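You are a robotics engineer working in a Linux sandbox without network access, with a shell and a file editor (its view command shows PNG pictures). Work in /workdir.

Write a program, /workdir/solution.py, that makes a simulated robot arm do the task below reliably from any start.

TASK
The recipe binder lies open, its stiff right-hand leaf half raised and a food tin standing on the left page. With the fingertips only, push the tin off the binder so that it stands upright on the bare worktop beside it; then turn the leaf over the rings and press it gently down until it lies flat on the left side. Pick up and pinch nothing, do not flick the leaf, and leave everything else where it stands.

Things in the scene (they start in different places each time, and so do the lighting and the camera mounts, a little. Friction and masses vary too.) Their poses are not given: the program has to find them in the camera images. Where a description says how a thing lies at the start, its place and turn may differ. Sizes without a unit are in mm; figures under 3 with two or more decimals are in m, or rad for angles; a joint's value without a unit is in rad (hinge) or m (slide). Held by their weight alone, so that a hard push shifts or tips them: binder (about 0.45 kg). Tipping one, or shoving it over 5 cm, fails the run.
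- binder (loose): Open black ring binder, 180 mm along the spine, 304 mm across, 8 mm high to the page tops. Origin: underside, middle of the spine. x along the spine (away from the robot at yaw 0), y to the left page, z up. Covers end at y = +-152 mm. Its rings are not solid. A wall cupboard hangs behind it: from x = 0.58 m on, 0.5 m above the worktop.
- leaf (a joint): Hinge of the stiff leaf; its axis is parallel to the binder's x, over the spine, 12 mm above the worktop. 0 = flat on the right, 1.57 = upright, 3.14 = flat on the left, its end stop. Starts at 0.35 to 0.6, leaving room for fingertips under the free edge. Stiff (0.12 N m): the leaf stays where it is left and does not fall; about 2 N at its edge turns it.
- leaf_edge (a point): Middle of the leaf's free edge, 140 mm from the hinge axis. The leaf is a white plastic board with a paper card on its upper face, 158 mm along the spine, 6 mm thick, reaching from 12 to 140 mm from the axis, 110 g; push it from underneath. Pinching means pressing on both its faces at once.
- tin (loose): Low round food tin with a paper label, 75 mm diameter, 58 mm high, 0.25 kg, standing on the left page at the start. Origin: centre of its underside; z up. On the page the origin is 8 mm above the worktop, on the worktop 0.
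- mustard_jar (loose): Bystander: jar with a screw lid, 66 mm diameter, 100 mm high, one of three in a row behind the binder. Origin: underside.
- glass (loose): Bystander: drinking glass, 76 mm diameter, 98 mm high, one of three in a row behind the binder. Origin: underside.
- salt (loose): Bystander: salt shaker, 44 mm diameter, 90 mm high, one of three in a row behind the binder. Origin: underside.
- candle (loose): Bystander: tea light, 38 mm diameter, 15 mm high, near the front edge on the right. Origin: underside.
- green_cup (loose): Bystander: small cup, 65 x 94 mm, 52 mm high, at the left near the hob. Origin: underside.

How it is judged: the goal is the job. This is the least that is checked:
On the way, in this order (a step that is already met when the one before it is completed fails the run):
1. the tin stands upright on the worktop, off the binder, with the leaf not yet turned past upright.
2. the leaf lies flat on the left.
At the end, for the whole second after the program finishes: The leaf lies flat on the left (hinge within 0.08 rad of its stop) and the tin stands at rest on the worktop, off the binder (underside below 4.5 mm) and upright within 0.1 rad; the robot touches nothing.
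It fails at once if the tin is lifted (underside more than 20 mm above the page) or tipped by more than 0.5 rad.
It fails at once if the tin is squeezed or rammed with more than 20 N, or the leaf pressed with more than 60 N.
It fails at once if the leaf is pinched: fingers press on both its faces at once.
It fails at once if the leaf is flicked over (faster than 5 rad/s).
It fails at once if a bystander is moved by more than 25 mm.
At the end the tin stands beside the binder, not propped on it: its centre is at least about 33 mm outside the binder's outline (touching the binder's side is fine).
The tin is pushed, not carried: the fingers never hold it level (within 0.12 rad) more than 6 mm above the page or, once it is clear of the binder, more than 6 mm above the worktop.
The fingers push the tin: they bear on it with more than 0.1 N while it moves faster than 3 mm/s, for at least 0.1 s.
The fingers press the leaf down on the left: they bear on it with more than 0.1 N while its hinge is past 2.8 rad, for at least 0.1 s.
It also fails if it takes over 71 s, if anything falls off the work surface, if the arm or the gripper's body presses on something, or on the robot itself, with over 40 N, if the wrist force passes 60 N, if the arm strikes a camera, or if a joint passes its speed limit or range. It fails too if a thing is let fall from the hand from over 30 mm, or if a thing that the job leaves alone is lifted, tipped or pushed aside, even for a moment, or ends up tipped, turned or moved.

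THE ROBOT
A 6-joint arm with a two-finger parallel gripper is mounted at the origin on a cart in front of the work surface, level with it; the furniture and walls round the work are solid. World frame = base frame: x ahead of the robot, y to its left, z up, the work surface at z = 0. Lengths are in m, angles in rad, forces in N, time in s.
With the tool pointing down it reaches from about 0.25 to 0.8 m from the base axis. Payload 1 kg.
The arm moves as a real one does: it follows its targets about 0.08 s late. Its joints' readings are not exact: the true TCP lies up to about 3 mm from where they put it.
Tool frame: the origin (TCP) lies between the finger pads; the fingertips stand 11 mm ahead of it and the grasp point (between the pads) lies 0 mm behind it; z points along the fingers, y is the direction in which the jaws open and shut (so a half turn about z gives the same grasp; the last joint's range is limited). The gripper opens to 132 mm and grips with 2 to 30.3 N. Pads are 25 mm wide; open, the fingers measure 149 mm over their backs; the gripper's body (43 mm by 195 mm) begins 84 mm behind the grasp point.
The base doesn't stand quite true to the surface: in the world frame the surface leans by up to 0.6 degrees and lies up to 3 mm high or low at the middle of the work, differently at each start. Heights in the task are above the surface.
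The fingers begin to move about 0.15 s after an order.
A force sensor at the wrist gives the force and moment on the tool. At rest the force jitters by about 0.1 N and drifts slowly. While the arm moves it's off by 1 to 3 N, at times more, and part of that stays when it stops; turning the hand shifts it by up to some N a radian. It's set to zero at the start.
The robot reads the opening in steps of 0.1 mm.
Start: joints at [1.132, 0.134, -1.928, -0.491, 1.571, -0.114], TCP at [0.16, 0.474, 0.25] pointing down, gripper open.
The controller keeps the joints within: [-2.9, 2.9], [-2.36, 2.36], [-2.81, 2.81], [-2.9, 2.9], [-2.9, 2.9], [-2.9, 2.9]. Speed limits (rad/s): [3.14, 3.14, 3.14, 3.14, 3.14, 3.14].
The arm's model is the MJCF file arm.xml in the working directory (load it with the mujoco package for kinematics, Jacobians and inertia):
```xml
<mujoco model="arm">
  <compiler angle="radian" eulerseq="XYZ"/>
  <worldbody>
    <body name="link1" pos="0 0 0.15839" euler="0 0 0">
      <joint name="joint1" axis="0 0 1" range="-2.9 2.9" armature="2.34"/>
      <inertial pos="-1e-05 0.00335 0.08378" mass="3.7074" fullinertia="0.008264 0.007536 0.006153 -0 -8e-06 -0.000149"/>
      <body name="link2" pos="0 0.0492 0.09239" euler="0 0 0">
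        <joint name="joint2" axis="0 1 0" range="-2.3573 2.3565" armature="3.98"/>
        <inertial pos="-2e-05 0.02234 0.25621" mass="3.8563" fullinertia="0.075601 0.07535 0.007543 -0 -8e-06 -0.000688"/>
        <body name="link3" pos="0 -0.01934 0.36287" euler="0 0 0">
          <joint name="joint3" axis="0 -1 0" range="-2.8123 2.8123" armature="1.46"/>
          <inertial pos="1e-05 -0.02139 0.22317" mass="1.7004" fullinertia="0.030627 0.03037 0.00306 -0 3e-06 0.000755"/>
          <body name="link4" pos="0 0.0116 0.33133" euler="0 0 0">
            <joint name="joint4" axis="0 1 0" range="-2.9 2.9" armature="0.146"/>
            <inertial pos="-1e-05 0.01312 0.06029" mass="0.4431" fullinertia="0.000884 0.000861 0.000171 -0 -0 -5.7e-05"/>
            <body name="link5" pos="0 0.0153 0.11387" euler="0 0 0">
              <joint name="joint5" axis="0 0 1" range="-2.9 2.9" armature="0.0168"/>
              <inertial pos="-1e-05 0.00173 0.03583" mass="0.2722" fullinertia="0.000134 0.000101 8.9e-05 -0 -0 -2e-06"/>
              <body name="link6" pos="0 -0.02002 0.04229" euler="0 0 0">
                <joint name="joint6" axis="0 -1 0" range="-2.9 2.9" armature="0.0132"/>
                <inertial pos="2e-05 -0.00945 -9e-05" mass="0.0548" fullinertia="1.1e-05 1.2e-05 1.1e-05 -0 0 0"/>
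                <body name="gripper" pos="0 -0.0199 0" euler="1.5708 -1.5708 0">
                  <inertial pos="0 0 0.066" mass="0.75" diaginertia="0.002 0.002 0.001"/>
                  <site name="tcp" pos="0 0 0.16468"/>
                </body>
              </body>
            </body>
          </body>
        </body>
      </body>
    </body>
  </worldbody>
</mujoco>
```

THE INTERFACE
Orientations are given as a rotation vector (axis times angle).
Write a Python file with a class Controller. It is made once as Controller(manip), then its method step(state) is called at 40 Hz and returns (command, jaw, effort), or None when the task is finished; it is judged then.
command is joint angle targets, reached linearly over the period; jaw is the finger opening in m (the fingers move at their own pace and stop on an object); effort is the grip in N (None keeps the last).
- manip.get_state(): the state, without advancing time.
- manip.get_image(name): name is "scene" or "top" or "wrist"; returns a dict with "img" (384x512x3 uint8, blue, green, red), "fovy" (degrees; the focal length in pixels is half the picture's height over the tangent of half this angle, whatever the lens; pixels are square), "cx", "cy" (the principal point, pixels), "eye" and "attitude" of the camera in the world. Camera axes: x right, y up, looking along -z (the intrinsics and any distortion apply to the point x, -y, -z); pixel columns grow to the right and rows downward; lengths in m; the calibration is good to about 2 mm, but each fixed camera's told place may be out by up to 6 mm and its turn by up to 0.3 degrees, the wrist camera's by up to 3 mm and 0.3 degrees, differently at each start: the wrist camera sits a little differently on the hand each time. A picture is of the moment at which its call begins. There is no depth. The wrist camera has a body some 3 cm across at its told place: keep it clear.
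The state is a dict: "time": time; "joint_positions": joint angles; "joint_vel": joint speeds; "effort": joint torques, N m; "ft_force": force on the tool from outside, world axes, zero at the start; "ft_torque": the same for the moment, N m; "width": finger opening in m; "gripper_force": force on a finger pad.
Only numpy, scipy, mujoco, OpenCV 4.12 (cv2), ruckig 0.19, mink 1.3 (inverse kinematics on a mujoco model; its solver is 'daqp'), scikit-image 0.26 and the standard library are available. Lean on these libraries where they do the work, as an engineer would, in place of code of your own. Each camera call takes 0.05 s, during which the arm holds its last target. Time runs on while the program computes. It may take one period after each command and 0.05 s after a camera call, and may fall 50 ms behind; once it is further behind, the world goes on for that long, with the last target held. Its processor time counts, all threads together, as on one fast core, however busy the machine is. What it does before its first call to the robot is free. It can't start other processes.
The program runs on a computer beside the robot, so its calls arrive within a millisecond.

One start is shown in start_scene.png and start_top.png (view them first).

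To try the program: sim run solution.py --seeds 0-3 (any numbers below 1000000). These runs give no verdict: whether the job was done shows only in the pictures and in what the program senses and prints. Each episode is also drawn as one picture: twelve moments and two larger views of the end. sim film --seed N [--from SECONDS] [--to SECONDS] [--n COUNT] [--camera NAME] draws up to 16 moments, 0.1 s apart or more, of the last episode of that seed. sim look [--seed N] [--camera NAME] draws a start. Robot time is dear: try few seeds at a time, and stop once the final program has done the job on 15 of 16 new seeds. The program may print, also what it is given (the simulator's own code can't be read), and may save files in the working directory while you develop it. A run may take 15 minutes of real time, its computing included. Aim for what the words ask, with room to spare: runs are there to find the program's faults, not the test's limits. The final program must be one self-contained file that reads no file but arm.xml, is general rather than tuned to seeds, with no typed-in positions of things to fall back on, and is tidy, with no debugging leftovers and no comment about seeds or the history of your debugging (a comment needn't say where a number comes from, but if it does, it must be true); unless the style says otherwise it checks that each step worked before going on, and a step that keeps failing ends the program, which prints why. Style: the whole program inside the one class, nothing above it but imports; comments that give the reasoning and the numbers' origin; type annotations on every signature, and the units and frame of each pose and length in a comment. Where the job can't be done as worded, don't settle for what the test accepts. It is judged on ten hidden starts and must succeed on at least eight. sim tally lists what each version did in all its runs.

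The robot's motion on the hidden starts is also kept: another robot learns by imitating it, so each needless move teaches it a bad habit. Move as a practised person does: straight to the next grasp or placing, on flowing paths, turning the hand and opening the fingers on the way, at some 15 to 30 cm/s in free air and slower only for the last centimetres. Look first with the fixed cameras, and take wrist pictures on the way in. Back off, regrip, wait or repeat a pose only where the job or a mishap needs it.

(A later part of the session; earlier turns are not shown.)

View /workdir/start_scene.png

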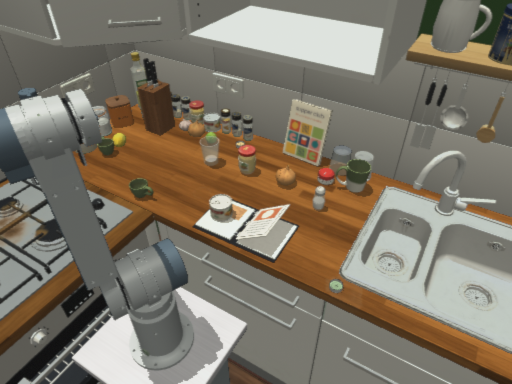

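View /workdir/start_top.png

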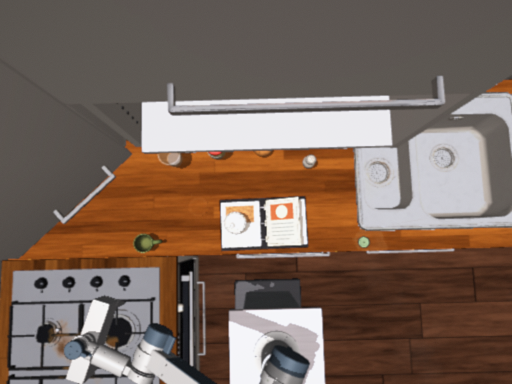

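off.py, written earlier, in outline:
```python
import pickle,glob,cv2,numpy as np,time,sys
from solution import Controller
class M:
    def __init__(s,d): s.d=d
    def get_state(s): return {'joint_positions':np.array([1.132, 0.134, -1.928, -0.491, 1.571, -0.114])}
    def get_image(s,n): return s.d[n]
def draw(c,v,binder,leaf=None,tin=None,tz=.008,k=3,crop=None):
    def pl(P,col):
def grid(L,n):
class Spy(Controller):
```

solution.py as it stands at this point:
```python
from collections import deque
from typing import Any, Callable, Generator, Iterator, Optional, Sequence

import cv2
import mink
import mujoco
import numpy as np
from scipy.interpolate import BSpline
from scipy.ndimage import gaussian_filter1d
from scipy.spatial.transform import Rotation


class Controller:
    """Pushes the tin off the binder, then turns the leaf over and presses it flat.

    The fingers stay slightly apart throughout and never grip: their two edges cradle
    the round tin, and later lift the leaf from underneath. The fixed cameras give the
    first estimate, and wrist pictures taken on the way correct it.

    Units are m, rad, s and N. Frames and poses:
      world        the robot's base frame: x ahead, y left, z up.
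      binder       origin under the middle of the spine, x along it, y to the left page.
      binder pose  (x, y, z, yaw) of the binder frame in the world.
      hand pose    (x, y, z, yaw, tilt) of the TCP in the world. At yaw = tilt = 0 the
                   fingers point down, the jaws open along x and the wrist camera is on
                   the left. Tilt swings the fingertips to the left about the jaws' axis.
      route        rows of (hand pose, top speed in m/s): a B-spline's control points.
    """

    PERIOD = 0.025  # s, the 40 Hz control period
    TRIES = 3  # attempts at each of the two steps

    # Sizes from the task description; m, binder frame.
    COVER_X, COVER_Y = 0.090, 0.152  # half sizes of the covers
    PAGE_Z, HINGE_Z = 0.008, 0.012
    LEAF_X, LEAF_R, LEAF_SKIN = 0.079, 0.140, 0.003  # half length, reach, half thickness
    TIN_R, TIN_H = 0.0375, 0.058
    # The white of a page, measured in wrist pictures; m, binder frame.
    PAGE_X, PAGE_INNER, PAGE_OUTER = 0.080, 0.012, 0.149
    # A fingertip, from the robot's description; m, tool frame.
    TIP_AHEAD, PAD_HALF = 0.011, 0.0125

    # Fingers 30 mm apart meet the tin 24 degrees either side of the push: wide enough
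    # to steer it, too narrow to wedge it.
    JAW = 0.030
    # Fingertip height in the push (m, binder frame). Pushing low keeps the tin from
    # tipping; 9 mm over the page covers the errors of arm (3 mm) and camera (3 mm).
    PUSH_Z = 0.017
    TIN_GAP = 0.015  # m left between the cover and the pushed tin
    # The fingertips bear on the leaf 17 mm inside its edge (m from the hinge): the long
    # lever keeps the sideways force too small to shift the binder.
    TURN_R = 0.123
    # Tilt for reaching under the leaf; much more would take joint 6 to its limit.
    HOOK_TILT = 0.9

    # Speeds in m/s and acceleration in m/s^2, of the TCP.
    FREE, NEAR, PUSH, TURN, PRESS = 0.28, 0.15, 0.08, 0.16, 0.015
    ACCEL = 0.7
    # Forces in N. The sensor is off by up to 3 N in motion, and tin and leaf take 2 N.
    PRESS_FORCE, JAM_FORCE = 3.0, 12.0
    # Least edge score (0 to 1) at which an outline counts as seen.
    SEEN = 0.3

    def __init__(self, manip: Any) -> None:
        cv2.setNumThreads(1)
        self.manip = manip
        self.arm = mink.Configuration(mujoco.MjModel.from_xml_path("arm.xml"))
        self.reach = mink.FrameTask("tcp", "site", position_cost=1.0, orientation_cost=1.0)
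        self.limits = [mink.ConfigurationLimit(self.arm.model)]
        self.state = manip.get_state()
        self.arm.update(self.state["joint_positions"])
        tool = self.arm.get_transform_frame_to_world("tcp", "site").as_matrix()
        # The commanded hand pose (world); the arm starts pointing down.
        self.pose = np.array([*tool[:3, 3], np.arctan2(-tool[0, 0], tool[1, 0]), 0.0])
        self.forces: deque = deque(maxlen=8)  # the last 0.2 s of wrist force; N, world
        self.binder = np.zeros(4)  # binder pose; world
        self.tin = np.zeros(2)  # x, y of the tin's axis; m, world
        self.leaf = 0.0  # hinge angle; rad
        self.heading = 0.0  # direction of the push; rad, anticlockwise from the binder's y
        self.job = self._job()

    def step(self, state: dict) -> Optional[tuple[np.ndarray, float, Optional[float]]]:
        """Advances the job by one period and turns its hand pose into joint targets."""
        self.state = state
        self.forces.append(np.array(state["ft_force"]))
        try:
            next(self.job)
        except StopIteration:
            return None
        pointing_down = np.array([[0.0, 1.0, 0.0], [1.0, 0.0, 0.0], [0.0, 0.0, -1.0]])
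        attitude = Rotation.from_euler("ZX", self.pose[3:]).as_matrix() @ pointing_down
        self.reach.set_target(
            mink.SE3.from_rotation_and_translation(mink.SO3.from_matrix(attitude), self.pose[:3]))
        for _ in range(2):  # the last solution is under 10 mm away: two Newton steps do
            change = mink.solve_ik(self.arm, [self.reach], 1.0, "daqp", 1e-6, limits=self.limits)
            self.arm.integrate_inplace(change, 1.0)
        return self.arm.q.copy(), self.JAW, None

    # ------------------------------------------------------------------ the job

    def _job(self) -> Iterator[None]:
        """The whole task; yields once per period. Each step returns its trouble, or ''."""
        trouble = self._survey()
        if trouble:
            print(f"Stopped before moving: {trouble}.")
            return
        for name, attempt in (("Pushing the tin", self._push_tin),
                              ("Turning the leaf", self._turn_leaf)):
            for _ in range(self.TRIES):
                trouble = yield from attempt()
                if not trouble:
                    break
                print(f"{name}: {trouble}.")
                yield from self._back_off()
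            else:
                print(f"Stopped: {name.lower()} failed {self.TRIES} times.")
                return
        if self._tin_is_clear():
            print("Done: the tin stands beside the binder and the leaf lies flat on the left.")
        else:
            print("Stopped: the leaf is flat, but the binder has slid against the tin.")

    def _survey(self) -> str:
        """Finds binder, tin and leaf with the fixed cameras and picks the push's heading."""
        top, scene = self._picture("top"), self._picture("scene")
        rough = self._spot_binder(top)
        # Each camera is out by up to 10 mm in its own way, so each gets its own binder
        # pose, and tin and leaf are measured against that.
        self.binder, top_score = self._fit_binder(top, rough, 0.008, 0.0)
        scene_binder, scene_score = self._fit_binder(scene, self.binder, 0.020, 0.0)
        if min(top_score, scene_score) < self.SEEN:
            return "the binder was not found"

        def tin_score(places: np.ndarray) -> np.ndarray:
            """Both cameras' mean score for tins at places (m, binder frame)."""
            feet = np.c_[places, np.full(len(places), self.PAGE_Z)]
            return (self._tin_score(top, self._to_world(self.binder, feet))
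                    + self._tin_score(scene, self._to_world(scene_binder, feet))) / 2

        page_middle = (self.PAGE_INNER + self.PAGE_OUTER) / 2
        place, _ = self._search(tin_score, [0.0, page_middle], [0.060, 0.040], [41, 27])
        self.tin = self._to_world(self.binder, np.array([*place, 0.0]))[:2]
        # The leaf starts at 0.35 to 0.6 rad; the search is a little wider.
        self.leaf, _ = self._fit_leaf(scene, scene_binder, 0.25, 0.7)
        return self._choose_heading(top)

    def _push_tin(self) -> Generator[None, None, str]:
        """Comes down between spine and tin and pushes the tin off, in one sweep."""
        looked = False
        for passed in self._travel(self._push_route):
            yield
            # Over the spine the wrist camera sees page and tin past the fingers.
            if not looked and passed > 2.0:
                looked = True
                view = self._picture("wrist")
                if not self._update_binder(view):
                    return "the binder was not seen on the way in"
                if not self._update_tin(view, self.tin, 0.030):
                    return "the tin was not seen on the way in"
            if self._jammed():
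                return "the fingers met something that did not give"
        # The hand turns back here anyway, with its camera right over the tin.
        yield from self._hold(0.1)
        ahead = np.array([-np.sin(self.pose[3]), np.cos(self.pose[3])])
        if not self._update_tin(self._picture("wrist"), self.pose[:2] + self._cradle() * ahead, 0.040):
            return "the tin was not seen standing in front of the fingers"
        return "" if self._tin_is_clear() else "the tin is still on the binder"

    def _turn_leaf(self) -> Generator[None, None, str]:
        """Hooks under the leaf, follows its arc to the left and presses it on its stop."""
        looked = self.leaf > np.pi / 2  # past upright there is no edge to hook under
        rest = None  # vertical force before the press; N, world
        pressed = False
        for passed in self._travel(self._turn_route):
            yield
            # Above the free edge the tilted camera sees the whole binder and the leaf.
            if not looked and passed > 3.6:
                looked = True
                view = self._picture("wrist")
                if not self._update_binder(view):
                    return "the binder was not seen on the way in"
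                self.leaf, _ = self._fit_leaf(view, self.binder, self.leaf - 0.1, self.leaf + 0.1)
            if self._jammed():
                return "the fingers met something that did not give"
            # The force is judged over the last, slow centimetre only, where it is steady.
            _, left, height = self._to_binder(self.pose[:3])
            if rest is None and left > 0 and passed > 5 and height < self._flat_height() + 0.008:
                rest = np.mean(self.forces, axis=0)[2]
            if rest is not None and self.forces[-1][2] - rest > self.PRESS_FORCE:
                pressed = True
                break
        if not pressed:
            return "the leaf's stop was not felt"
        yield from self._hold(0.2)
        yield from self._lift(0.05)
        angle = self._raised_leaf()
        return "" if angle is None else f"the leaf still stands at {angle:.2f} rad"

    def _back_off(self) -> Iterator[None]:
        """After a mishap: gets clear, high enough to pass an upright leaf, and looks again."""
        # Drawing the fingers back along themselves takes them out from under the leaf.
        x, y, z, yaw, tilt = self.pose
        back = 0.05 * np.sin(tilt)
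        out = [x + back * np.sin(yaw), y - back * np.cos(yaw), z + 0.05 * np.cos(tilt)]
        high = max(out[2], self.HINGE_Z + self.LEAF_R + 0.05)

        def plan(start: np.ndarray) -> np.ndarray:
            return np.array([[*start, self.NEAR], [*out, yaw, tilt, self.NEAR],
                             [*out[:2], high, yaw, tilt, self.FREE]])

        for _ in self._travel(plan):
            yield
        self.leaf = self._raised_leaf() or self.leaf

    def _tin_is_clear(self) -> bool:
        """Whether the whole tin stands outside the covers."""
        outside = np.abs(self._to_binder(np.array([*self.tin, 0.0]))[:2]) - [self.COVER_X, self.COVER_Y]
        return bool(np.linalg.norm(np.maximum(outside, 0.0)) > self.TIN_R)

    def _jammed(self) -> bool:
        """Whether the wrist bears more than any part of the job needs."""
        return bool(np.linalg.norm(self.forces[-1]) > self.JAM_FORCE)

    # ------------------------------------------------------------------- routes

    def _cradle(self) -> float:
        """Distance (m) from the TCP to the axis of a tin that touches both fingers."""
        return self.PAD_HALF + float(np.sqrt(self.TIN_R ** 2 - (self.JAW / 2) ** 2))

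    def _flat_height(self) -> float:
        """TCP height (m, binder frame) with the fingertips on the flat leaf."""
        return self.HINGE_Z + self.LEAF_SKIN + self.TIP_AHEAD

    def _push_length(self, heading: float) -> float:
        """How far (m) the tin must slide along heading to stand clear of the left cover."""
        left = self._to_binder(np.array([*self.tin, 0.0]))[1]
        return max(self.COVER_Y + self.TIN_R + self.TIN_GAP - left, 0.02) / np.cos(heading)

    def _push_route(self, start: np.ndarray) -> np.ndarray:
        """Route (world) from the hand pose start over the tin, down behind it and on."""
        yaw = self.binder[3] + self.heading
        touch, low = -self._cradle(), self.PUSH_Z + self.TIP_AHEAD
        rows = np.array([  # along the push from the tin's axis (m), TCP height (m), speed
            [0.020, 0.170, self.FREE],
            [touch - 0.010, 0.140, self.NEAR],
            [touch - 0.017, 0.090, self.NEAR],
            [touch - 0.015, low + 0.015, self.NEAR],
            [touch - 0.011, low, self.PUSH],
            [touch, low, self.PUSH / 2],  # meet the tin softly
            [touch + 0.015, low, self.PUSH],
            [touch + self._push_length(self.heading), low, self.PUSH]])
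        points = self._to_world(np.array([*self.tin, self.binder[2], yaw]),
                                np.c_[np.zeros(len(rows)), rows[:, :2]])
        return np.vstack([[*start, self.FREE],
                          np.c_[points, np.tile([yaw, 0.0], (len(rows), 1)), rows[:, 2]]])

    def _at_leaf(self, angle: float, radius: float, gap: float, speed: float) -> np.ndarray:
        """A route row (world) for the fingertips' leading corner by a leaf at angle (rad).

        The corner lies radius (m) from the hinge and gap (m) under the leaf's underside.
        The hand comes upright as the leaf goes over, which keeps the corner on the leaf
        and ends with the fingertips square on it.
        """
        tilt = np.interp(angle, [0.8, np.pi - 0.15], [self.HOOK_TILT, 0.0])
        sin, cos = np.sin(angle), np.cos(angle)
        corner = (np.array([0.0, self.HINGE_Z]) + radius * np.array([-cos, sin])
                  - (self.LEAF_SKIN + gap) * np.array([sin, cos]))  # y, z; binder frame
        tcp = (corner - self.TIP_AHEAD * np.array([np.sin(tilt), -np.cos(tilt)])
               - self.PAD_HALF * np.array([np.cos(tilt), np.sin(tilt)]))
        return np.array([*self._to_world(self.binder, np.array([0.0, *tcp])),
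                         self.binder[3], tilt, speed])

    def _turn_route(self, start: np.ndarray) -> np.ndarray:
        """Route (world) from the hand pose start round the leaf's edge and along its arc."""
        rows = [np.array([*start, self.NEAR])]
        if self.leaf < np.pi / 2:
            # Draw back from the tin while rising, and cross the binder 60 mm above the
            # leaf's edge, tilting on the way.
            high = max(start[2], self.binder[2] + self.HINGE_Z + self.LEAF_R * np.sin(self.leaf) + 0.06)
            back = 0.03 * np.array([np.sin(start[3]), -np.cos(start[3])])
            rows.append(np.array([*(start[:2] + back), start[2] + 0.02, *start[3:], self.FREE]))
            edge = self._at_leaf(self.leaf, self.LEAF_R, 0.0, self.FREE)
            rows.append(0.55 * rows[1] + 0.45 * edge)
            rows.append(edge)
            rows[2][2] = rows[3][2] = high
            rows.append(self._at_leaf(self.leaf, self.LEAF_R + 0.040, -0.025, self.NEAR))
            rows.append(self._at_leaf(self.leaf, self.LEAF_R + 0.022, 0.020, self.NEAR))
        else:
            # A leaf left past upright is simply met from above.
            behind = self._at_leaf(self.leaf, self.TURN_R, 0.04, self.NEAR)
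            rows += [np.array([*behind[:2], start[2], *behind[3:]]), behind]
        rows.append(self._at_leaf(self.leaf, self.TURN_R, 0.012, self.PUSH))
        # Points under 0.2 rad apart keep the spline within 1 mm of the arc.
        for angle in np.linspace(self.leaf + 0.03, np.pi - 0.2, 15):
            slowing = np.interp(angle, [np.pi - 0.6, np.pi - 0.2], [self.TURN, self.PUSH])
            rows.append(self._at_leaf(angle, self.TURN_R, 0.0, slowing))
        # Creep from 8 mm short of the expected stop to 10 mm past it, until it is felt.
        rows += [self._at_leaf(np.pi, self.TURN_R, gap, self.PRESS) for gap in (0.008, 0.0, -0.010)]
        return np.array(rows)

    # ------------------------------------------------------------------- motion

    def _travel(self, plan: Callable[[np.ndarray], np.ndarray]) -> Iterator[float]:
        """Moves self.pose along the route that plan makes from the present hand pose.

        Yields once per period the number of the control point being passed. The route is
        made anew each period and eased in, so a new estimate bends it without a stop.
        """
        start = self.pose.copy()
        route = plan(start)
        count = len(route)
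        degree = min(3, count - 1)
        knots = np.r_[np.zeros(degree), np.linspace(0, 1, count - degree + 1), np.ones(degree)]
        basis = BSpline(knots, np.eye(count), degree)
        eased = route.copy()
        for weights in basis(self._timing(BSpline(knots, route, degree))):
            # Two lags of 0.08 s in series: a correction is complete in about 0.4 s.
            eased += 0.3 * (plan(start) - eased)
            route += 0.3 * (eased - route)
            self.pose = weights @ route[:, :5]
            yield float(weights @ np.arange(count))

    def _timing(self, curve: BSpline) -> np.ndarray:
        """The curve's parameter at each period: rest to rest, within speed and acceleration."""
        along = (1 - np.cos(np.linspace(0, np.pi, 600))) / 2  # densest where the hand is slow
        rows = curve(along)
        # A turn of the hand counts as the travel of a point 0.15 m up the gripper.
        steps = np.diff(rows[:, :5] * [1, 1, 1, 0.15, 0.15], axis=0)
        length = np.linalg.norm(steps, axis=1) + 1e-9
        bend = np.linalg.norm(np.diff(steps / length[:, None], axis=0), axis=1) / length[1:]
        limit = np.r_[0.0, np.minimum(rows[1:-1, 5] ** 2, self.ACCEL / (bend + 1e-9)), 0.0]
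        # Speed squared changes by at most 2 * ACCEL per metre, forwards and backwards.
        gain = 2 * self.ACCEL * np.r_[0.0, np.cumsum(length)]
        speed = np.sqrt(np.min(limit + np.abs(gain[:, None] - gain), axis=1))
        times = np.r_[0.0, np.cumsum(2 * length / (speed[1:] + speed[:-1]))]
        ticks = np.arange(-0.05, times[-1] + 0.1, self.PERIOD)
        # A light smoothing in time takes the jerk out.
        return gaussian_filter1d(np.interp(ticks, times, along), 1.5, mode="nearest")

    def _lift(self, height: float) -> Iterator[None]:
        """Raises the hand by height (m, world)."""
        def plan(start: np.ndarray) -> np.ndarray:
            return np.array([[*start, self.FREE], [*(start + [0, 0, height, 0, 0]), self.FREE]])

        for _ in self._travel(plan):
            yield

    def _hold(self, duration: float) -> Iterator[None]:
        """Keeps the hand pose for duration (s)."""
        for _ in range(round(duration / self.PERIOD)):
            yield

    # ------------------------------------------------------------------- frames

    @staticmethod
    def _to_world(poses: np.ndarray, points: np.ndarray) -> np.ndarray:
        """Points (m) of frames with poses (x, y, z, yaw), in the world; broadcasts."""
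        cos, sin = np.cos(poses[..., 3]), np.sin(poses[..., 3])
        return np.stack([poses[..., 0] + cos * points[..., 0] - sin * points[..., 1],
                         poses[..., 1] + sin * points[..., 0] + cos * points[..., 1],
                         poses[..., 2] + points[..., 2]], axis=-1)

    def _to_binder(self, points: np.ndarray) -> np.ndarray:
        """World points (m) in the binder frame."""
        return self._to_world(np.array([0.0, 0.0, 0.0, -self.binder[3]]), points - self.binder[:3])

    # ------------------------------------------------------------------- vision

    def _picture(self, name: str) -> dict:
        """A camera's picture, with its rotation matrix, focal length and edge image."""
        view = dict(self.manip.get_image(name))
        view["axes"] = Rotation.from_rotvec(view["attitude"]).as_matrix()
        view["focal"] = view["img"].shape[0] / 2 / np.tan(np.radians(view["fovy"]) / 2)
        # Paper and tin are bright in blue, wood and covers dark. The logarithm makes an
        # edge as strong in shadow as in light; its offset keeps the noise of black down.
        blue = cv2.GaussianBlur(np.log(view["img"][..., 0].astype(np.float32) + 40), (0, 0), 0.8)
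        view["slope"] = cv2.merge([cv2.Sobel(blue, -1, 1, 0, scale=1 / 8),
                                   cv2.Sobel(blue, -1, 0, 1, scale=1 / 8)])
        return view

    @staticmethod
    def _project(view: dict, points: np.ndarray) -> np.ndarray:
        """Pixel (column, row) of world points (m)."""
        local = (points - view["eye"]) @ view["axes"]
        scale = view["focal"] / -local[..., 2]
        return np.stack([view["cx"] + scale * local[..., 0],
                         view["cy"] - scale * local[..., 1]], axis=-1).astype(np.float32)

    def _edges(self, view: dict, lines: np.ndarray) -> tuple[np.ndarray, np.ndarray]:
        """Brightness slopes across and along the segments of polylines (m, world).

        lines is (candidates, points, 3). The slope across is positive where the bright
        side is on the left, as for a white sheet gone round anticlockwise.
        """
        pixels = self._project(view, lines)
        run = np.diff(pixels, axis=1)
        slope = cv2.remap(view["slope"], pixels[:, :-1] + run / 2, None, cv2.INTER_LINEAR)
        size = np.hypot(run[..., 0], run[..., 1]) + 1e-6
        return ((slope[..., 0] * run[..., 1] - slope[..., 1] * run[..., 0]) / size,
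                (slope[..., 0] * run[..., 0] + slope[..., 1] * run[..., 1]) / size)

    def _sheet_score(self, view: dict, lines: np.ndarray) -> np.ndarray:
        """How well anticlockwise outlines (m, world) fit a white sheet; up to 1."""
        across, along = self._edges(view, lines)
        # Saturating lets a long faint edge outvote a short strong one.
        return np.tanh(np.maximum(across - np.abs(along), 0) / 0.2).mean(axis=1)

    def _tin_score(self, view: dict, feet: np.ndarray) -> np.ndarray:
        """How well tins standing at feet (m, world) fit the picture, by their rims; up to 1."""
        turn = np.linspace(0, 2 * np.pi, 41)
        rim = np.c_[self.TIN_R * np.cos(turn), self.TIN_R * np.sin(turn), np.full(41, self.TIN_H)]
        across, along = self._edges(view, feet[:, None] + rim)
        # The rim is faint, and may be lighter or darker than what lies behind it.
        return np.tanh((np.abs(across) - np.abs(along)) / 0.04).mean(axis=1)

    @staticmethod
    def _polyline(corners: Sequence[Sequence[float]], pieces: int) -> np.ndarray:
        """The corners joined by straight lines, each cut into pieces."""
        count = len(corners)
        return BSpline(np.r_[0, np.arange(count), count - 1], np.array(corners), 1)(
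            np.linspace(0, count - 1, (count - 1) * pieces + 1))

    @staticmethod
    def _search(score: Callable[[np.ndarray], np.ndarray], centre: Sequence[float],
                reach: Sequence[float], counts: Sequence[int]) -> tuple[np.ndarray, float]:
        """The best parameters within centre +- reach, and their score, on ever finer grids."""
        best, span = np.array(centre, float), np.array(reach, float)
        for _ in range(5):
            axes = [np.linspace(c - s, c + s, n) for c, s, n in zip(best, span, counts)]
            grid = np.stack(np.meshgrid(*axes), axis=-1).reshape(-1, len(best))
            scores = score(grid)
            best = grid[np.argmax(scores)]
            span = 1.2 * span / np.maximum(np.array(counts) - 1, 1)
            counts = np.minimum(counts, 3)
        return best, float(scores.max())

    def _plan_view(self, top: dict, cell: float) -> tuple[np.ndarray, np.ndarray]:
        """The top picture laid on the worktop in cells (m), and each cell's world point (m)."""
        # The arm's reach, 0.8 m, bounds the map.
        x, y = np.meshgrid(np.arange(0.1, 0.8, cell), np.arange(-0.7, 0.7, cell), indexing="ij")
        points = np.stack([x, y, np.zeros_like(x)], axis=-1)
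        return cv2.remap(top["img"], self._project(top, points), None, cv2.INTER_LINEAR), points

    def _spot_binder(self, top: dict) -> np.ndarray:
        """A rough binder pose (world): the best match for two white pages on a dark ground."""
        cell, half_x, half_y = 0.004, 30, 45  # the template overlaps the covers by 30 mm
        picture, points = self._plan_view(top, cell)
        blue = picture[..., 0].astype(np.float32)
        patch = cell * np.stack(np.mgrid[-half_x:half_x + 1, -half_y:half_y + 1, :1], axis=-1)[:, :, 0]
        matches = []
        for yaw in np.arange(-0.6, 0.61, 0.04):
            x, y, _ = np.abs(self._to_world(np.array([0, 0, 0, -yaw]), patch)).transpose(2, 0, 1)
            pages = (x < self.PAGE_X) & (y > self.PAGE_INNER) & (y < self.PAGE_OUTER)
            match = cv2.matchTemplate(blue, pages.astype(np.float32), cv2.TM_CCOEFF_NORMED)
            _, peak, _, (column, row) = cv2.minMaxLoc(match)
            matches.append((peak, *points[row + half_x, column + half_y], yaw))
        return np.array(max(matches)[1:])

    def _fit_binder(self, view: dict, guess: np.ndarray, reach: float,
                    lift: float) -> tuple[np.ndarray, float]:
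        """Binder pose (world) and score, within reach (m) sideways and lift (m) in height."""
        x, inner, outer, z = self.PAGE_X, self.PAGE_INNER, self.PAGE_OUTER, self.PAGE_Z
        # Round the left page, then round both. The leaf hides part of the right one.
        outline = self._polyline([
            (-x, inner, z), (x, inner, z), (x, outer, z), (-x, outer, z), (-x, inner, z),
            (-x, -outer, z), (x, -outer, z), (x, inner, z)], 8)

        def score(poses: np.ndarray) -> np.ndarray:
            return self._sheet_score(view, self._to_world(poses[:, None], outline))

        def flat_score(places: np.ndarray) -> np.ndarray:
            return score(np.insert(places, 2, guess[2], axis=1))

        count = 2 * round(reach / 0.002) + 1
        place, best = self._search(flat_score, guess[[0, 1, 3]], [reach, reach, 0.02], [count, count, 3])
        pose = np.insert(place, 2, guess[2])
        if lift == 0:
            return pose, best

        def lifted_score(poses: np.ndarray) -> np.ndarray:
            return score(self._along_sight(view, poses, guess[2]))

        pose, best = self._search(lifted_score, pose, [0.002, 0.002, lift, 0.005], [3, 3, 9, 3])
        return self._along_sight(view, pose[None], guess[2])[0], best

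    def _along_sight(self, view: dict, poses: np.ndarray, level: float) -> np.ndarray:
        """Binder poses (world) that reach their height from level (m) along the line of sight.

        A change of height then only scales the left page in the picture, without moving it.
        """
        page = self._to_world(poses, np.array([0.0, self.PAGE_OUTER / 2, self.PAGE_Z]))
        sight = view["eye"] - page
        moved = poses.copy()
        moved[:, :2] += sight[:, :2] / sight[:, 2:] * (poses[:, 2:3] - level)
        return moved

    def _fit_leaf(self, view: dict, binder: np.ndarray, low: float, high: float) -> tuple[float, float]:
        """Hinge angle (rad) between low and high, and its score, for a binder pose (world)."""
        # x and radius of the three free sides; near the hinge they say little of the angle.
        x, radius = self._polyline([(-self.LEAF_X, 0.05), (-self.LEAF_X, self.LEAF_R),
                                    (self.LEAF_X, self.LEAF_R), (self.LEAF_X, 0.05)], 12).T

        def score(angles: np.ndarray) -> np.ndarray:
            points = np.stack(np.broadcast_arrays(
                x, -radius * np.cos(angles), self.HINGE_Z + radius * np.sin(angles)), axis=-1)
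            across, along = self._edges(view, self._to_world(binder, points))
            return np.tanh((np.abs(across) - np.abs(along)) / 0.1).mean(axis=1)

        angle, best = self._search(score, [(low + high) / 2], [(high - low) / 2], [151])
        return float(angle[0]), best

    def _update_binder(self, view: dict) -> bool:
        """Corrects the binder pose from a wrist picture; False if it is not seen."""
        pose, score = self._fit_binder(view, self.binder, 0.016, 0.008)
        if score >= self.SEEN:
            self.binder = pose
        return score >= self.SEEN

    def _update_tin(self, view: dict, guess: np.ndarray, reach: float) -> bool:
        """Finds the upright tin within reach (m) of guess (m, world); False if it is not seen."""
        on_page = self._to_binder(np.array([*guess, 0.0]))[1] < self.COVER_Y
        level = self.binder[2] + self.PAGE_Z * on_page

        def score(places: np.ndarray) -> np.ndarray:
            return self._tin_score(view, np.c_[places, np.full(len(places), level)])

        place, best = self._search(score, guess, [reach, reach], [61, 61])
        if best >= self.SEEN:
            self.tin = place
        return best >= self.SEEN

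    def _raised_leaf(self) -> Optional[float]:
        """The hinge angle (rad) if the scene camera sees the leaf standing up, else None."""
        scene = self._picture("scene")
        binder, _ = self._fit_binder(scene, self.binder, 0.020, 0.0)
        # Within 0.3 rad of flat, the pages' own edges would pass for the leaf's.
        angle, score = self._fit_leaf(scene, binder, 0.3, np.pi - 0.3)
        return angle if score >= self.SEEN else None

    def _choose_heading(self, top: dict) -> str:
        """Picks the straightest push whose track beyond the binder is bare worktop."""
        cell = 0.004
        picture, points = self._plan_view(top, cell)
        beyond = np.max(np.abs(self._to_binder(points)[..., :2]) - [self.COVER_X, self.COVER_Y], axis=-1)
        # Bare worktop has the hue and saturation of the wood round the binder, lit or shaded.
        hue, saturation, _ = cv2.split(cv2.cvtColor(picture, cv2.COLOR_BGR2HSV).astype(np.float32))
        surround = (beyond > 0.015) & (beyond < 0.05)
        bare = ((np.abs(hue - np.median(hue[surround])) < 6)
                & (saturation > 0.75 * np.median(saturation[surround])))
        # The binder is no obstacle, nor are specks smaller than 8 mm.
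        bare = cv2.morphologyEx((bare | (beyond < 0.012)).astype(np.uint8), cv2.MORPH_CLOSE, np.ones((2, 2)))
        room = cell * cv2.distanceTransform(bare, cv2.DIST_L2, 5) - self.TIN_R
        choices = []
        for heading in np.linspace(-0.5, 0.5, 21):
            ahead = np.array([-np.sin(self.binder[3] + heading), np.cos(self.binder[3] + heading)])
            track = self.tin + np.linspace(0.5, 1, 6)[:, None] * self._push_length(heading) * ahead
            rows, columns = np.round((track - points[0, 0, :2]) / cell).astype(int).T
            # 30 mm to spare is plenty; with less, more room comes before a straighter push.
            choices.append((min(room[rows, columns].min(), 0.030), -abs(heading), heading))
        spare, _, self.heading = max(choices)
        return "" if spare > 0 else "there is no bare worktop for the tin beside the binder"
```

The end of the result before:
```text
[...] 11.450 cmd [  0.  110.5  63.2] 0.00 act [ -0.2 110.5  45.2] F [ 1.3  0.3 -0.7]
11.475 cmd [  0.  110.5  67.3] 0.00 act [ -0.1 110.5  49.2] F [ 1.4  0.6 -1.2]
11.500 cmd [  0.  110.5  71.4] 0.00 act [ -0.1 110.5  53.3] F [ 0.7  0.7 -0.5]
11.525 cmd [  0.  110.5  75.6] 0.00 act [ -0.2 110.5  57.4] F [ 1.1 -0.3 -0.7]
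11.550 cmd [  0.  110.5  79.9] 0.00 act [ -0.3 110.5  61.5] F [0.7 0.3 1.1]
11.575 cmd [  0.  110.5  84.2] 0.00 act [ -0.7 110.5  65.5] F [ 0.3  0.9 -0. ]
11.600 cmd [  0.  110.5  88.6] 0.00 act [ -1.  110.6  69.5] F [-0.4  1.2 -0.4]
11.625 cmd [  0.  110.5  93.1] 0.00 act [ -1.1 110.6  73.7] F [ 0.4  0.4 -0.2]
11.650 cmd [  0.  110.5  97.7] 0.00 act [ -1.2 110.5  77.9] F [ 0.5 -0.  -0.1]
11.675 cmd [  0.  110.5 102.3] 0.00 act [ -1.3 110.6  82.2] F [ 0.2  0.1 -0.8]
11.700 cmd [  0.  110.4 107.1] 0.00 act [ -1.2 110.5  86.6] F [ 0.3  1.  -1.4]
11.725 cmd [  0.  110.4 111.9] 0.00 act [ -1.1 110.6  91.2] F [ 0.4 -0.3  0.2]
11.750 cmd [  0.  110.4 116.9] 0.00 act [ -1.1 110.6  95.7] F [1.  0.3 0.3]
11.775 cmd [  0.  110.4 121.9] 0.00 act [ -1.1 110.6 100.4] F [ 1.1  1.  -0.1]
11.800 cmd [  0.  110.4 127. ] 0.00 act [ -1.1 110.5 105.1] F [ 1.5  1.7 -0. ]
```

```bash
cd /workdir; sim film --seed 0 --from 7.5 --to 9.7 --n 12 --camera wrist; cat > fy.py <<'E'
import pickle,sys,numpy as np
np.set_printoptions(precision=2,suppress=True,linewidth=200)
for f in sys.argv[1:]:
    D=pickle.load(open(f,'rb'));L=np.array(D['log']);t=L[:,0]
    t1,t2=D['views'][3][1],D['views'][4][1]
    B=L[np.searchsorted(t,t2)+2,12:16];c,s=np.cos(B[3]),np.sin(B[3]);R=np.array([[c,s,0],[-s,c,0],[0,0,1]])
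    F=L[:,9:12]@R.T;P=(L[:,6:9]-B[:3])@R.T;a=np.r_[[0]*4,L[:-4,5]]
    m=(t>t1+.1)&(t<t2+.5);A=np.c_[a*0+1,np.sin(a),np.cos(a)][:,:2];base=A@np.linalg.lstsq(A[m],F[m],rcond=None)[0]
    C=P[:,1:]+.011*np.c_[np.sin(a),-np.cos(a)]+.0125*np.c_[np.cos(a),np.sin(a)];th=np.arctan2(C[:,1]-.012,-C[:,0])+.025
    e=np.argmax((t>t2+1)&(th>3));m=(t>t2+.6)&(t<t[e]);G=F-base
    Ft=-(G[:,1]*np.sin(th)+G[:,2]*np.cos(th));Fr=-(-G[:,1]*np.cos(th)+G[:,2]*np.sin(th))
    bins=np.arange(.5,3,.25)
    print(f,'\nth',bins+.125)
    for n,v in (('Ft',Ft),('Fr',Fr),('r ',np.hypot(C[:,0],C[:,1]-.012)*100),('w ',np.gradient(th,t))): print(n,np.array([v[m&(th>b)&(th<b+.25)].mean() for b in bins]))
E
python fy.py data/r*.pkl
```

```text
picture: /workdir/pics/part_0_0.png
data/r1799219525.853.pkl 
th [0.62 0.88 1.12 1.38 1.62 1.88 2.12 2.38 2.62 2.88]
Ft [1.69 1.3  1.16 1.86 1.79 1.47 0.91 2.1  1.15 1.25]
Fr [ 1.61  1.11  1.58  0.36 -1.13 -1.41 -0.86 -0.77 -0.65  0.01]
r  [12.34 12.4  12.4  12.39 12.42 12.4  12.55 12.53 12.45 12.37]
w  [1.25 1.21 1.15 1.14 1.15 1.15 1.12 1.15 1.01 0.69]
data/r1799219525.854.pkl 
th [0.62 0.88 1.12 1.38 1.62 1.88 2.12 2.38 2.62 2.88]
Ft [ 1.6   1.49  1.75  1.7   0.85  1.48  0.61  0.68  0.52 -0.4 ]
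Fr [ 1.83  1.04  0.62  1.51 -0.3  -0.89 -0.49 -1.03 -0.64 -0.85]
r  [12.31 12.35 12.34 12.33 12.36 12.51 12.59 12.43 12.34 12.3 ]
w  [1.29 1.2  1.15 1.15 1.15 1.12 1.16 1.21 1.   0.68]
```

View /workdir/pics/part_0_0.png

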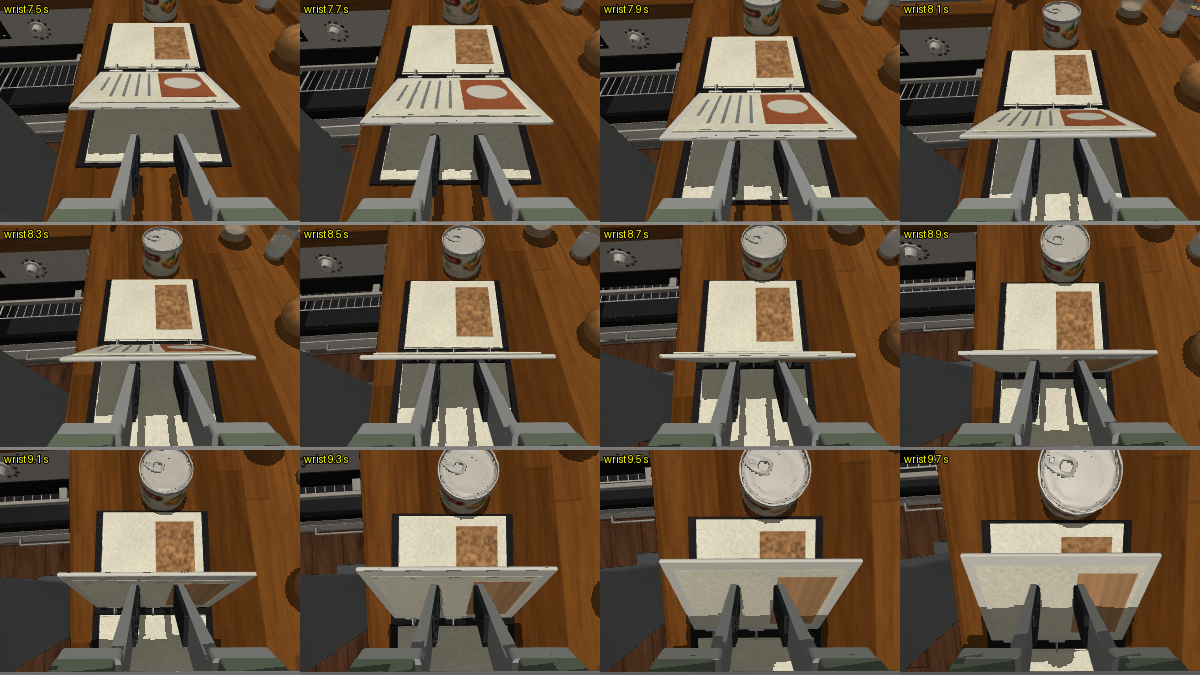

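```bash
cd /workdir; cat > sl.py <<'E'
import pickle,sys,subprocess,numpy as np,cv2,mujoco
from off import *
from scipy.spatial.transform import Rotation as R
f,seed=sys.argv[1],sys.argv[2]
D=pickle.load(open(f,'rb'));L=np.array(D['log']);t=L[:,0]
t0=round(D['views'][4][1]+.5,1);dt=float(sys.argv[3]) if len(sys.argv)>3 else .1
o=subprocess.run(f'sim film --seed {seed} --from {t0} --to {t0+15*dt:.1f} --n 16 --camera wrist',shell=True,capture_output=True,text=True).stdout
im=cv2.imread(o.split()[-1]);h,w=im.shape[0]//4,im.shape[1]//4
m=mujoco.MjModel.from_xml_path('arm.xml');d=mujoco.MjData(m)
B=L[np.searchsorted(t,t0),12:16];v0=D['views'][4][2]
for k in range(16):
    T=t0+k*dt;d.qpos[:]=[np.interp(T,t,L[:,19+j]) for j in range(6)];mujoco.mj_kinematics(m,d);Rt=d.site_xmat[0].reshape(3,3)
    v=dict(v0,img=cv2.resize(im[k//4*h:k//4*h+h,k%4*w:k%4*w+w],(512,384),interpolation=cv2.INTER_CUBIC),eye=d.site_xpos[0]+Rt@[.07276,-.0045,-.14524],attitude=(R.from_matrix(Rt)*R.from_rotvec([2.0796,2.0803,.2788])).as_rotvec())
    c=Controller(M({'wrist':v}));c.binder=B;v=c._picture('wrist')
    ln=c._polyline([(.08,.149,.008),(-.08,.149,.008)],30);ys=np.arange(-.01,.025,.0002)
    s=c._edges(v,c._to_world(B,ln+ys[:,None,None]*[0,1,0]))[0].mean(1)
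    tin=L[np.searchsorted(t,t0),16:18];c._update_tin(v,tin,.01)
    p=c._to_binder(d.site_xpos[0]);a=np.interp(T-.1,t,L[:,5]);C=p[1:]+.011*np.array([np.sin(a),-np.cos(a)])+.0125*np.array([np.cos(a),np.sin(a)])
    print('%.1f th %.2f edge %.1f tin %.1f'%(T,np.arctan2(C[1]-.012,-C[0])+.025,ys[s.argmax()]*1e3,(c.tin-tin)[1]*1e3))
E
python sl.py data/r1799219525.854.pkl 0; python sl.py data/r1799219525.853.pkl 1
```

```text
7.5 th 0.40 edge -5.2 tin -223.5
7.6 th 0.39 edge -5.4 tin -223.5
7.7 th 0.40 edge -4.8 tin -223.5
7.8 th 0.45 edge -5.8 tin -223.5
7.9 th 0.55 edge -4.8 tin -9.3
8.0 th 0.68 edge -5.4 tin -9.9
8.1 th 0.81 edge -3.4 tin -5.5
8.2 th 0.93 edge -2.4 tin -4.1
8.3 th 1.05 edge -0.4 tin -3.9
8.4 th 1.16 edge 1.8 tin -4.0
8.5 th 1.28 edge 2.8 tin -1.7
8.6 th 1.39 edge 6.4 tin -9.4
8.7 th 1.51 edge 9.8 tin -9.3
8.8 th 1.62 edge 11.6 tin -1.5
8.9 th 1.74 edge 11.6 tin -2.2
9.0 th 1.85 edge 11.8 tin -2.2
7.7 th 0.43 edge -4.0 tin -166.8
7.8 th 0.40 edge -5.8 tin -166.8
7.9 th 0.39 edge -5.4 tin -166.8
8.0 th 0.42 edge -6.8 tin -166.8
8.1 th 0.50 edge -5.8 tin -166.8
8.2 th 0.62 edge -5.4 tin -10.4
8.3 th 0.75 edge -4.6 tin -6.9
8.4 th 0.88 edge -2.8 tin -5.4
8.5 th 1.00 edge -2.8 tin -4.8
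8.6 th 1.11 edge -1.2 tin -4.5
8.7 th 1.23 edge 1.0 tin -4.6
8.8 th 1.34 edge 2.0 tin -2.7
8.9 th 1.45 edge 5.6 tin -4.7
9.0 th 1.57 edge 6.4 tin -3.6
9.1 th 1.68 edge 6.4 tin -4.5
9.2 th 1.80 edge 6.4 tin -2.7
```

```bash
cd /workdir; python - <<'E'
s=open('solution.py').read()
def rep(a,b):
    global s
    assert s.count(a)==1,a
    s=s.replace(a,b)
rep("TIN_GAP = 0.015","TIN_GAP = 0.022")
rep("0.28, 0.15, 0.08, 0.16, 0.015","0.28, 0.15, 0.08, 0.16, 0.008")
rep('''        rest = None  # vertical force before the press; N, world
''','')
a=s.index("            if self._jammed():\n                return \"the fingers met something that did not give\"\n            # The force is judged");b=s.index("    def _back_off")
s=s[:a]+'''            # The stop is hard, so it shows as a step over the last 0.2 s, whatever the
            # sensor's offset. It is looked for from 12 mm above where it should be.
            _, left, height = self._to_binder(self.pose[:3])
            rise = self.forces[-1][2] - np.median(self.forces, axis=0)[2]
            if left < self.LEAF_R and height < self._flat_height() + 0.012 and passed > 5 and rise > self.PRESS_FORCE:
                pressed = True
                break
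            if self._jammed():
                return "the fingers met something that did not give"
        if not pressed:
            return "the leaf's stop was not felt"
        # Give back the lead the target has over the arm, so the press stays gentle.
        self.pose[2] += self.LAG * self.PRESS
        yield from self._hold(0.1)
        yield from self._lift(0.07)
        view = self._picture("wrist")
        if not (self._update_binder(view) and self._update_tin(view, self.tin, 0.020)):
            print("unseen")
        angle = self._raised_leaf()
        return "" if angle is None else f"the leaf still stands at {angle:.2f} rad"

'''+s[b:]
rep("    TRIES = 3","    LAG = 0.08  # s by which the arm trails its targets\n    TRIES = 3")
rep("return angle if score >= self.SEEN else None","return angle if score >= 0.55 else None")
rep("for gap in (0.008, 0.0, -0.010)]","for gap in (0.005, 0.0, -0.010)]")
rep('''            rows.append(self._at_leaf(angle, self.TURN_R, 0.0, slowing))''','''            rows.append(self._at_leaf(angle, self.TURN_R, 0.0, slowing))#X''')
open('solution.py','w').write(s)
t=open('devtail.py').read()
X="rows.append(self._at_leaf(angle, self.TURN_R, 0.0, slowing))#X"
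open('devA.py','w').write(s.replace(X,"rows.append(self._at_leaf(angle, self.TURN_R, 0.0, .06 if angle<1.8 else slowing))")+t)
open('devB.py','w').write(s.replace("TURN_R = 0.123","TURN_R = 0.128").replace(X,"rows.append(self._at_leaf(angle, np.interp(angle,[.9,1.9,3.],[.128,.112,.124]), 0.0, slowing))")+t)
E
sim run devA.py --seeds 0; sim run devB.py --seeds 0; python fy.py $(ls data/r*|tail -2)
```

```text
seed 0: ran (15.2 s)
  peaks (forces smoothed over 0.04 s; joint_speed as a share of its limit): {'wrist_N': 6.5, 'joint_speed': 0.42}
  printed:
    0.00 binder [ 0.4689  0.0244  0.     -0.0617] tin [0.0134 0.0928] leaf 0.488 head 0.00 [0.89, 0.63, 0.82, 0.88]
    2.48 binder [ 0.4666  0.0223  0.0013 -0.0648] tin [0.0188 0.0915] leaf 0.488 head 0.00 [0.47, 0.48, 0.83]
    5.30 binder [ 0.4666  0.0223  0.0013 -0.0648] tin [0.0201 0.2112] leaf 0.488 head 0.00 [0.94]
    7.05 binder [ 0.4664  0.0205  0.0013 -0.0615] tin [0.0209 0.2129] leaf 0.484 head 0.00 [0.59, 0.59, 0.83]
    Done: the tin stands beside the binder and the leaf lies flat on the left.
    13.80 binder [ 0.468   0.0319  0.0087 -0.0629] tin [0.0187 0.1998] leaf 0.484 head 0.00 [0.25, 0.37, 0.67, 0.73, 0.34]
    data/r1799219675.999.pkl
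seed 0 drawn, picture: /workdir/pics/film_15_0.png
1 run
seed 0: ran (13.35 s)
  peaks (forces smoothed over 0.04 s; joint_speed as a share of its limit): {'wrist_N': 8.54, 'joint_speed': 0.42}
  printed:
    0.00 binder [ 0.4689  0.0244  0.     -0.0617] tin [0.0134 0.0928] leaf 0.488 head 0.00 [0.89, 0.63, 0.82, 0.88]
    2.48 binder [ 0.4666  0.0223  0.0013 -0.0648] tin [0.0188 0.0915] leaf 0.488 head 0.00 [0.47, 0.48, 0.83]
    5.30 binder [ 0.4666  0.0223  0.0013 -0.0648] tin [0.0201 0.2112] leaf 0.488 head 0.00 [0.94]
    7.05 binder [ 0.4664  0.0205  0.0013 -0.0615] tin [0.0209 0.2129] leaf 0.484 head 0.00 [0.59, 0.59, 0.83]
    Done: the tin stands beside the binder and the leaf lies flat on the left.
    11.95 binder [ 0.4691  0.0438  0.0084 -0.0688] tin [0.0173 0.19  ] leaf 0.484 head 0.00 [0.18, 0.36, 0.7, 0.71, 0.35]
    data/r1799219696.878.pkl
seed 0 drawn, picture: /workdir/pics/film_16_0.png
1 run
data/r1799219675.999.pkl 
th [0.62 0.88 1.12 1.38 1.62 1.88 2.12 2.38 2.62 2.88]
Ft [1.75 2.06 1.32 0.72 1.01 1.42 0.18 0.55 0.17 0.22]
Fr [ 0.46  0.8   0.79  0.37 -0.77  0.31 -0.6   0.12 -0.16  0.11]
r  [12.31 12.24 12.25 12.26 12.25 12.38 12.54 12.43 12.36 12.33]
w  [0.51 0.45 0.43 0.43 0.46 0.88 1.17 1.21 1.03 0.67]
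data/r1799219696.878.pkl 
th [0.62 0.88 1.12 1.38 1.62 1.88 2.12 2.38 2.62 2.88]
Ft [ 1.87  1.81  1.51  2.16  1.4   1.59  0.92  0.86  0.71 -0.36]
Fr [ 1.64  0.37  0.14 -0.21 -0.07 -1.11 -0.51 -1.08 -0.81 -0.6 ]
r  [12.8  12.8  12.49 12.1  11.71 11.61 11.75 11.86 12.06 12.32]
w  [1.24 1.17 1.14 1.16 1.19 1.21 1.22 1.25 1.03 0.67]
```

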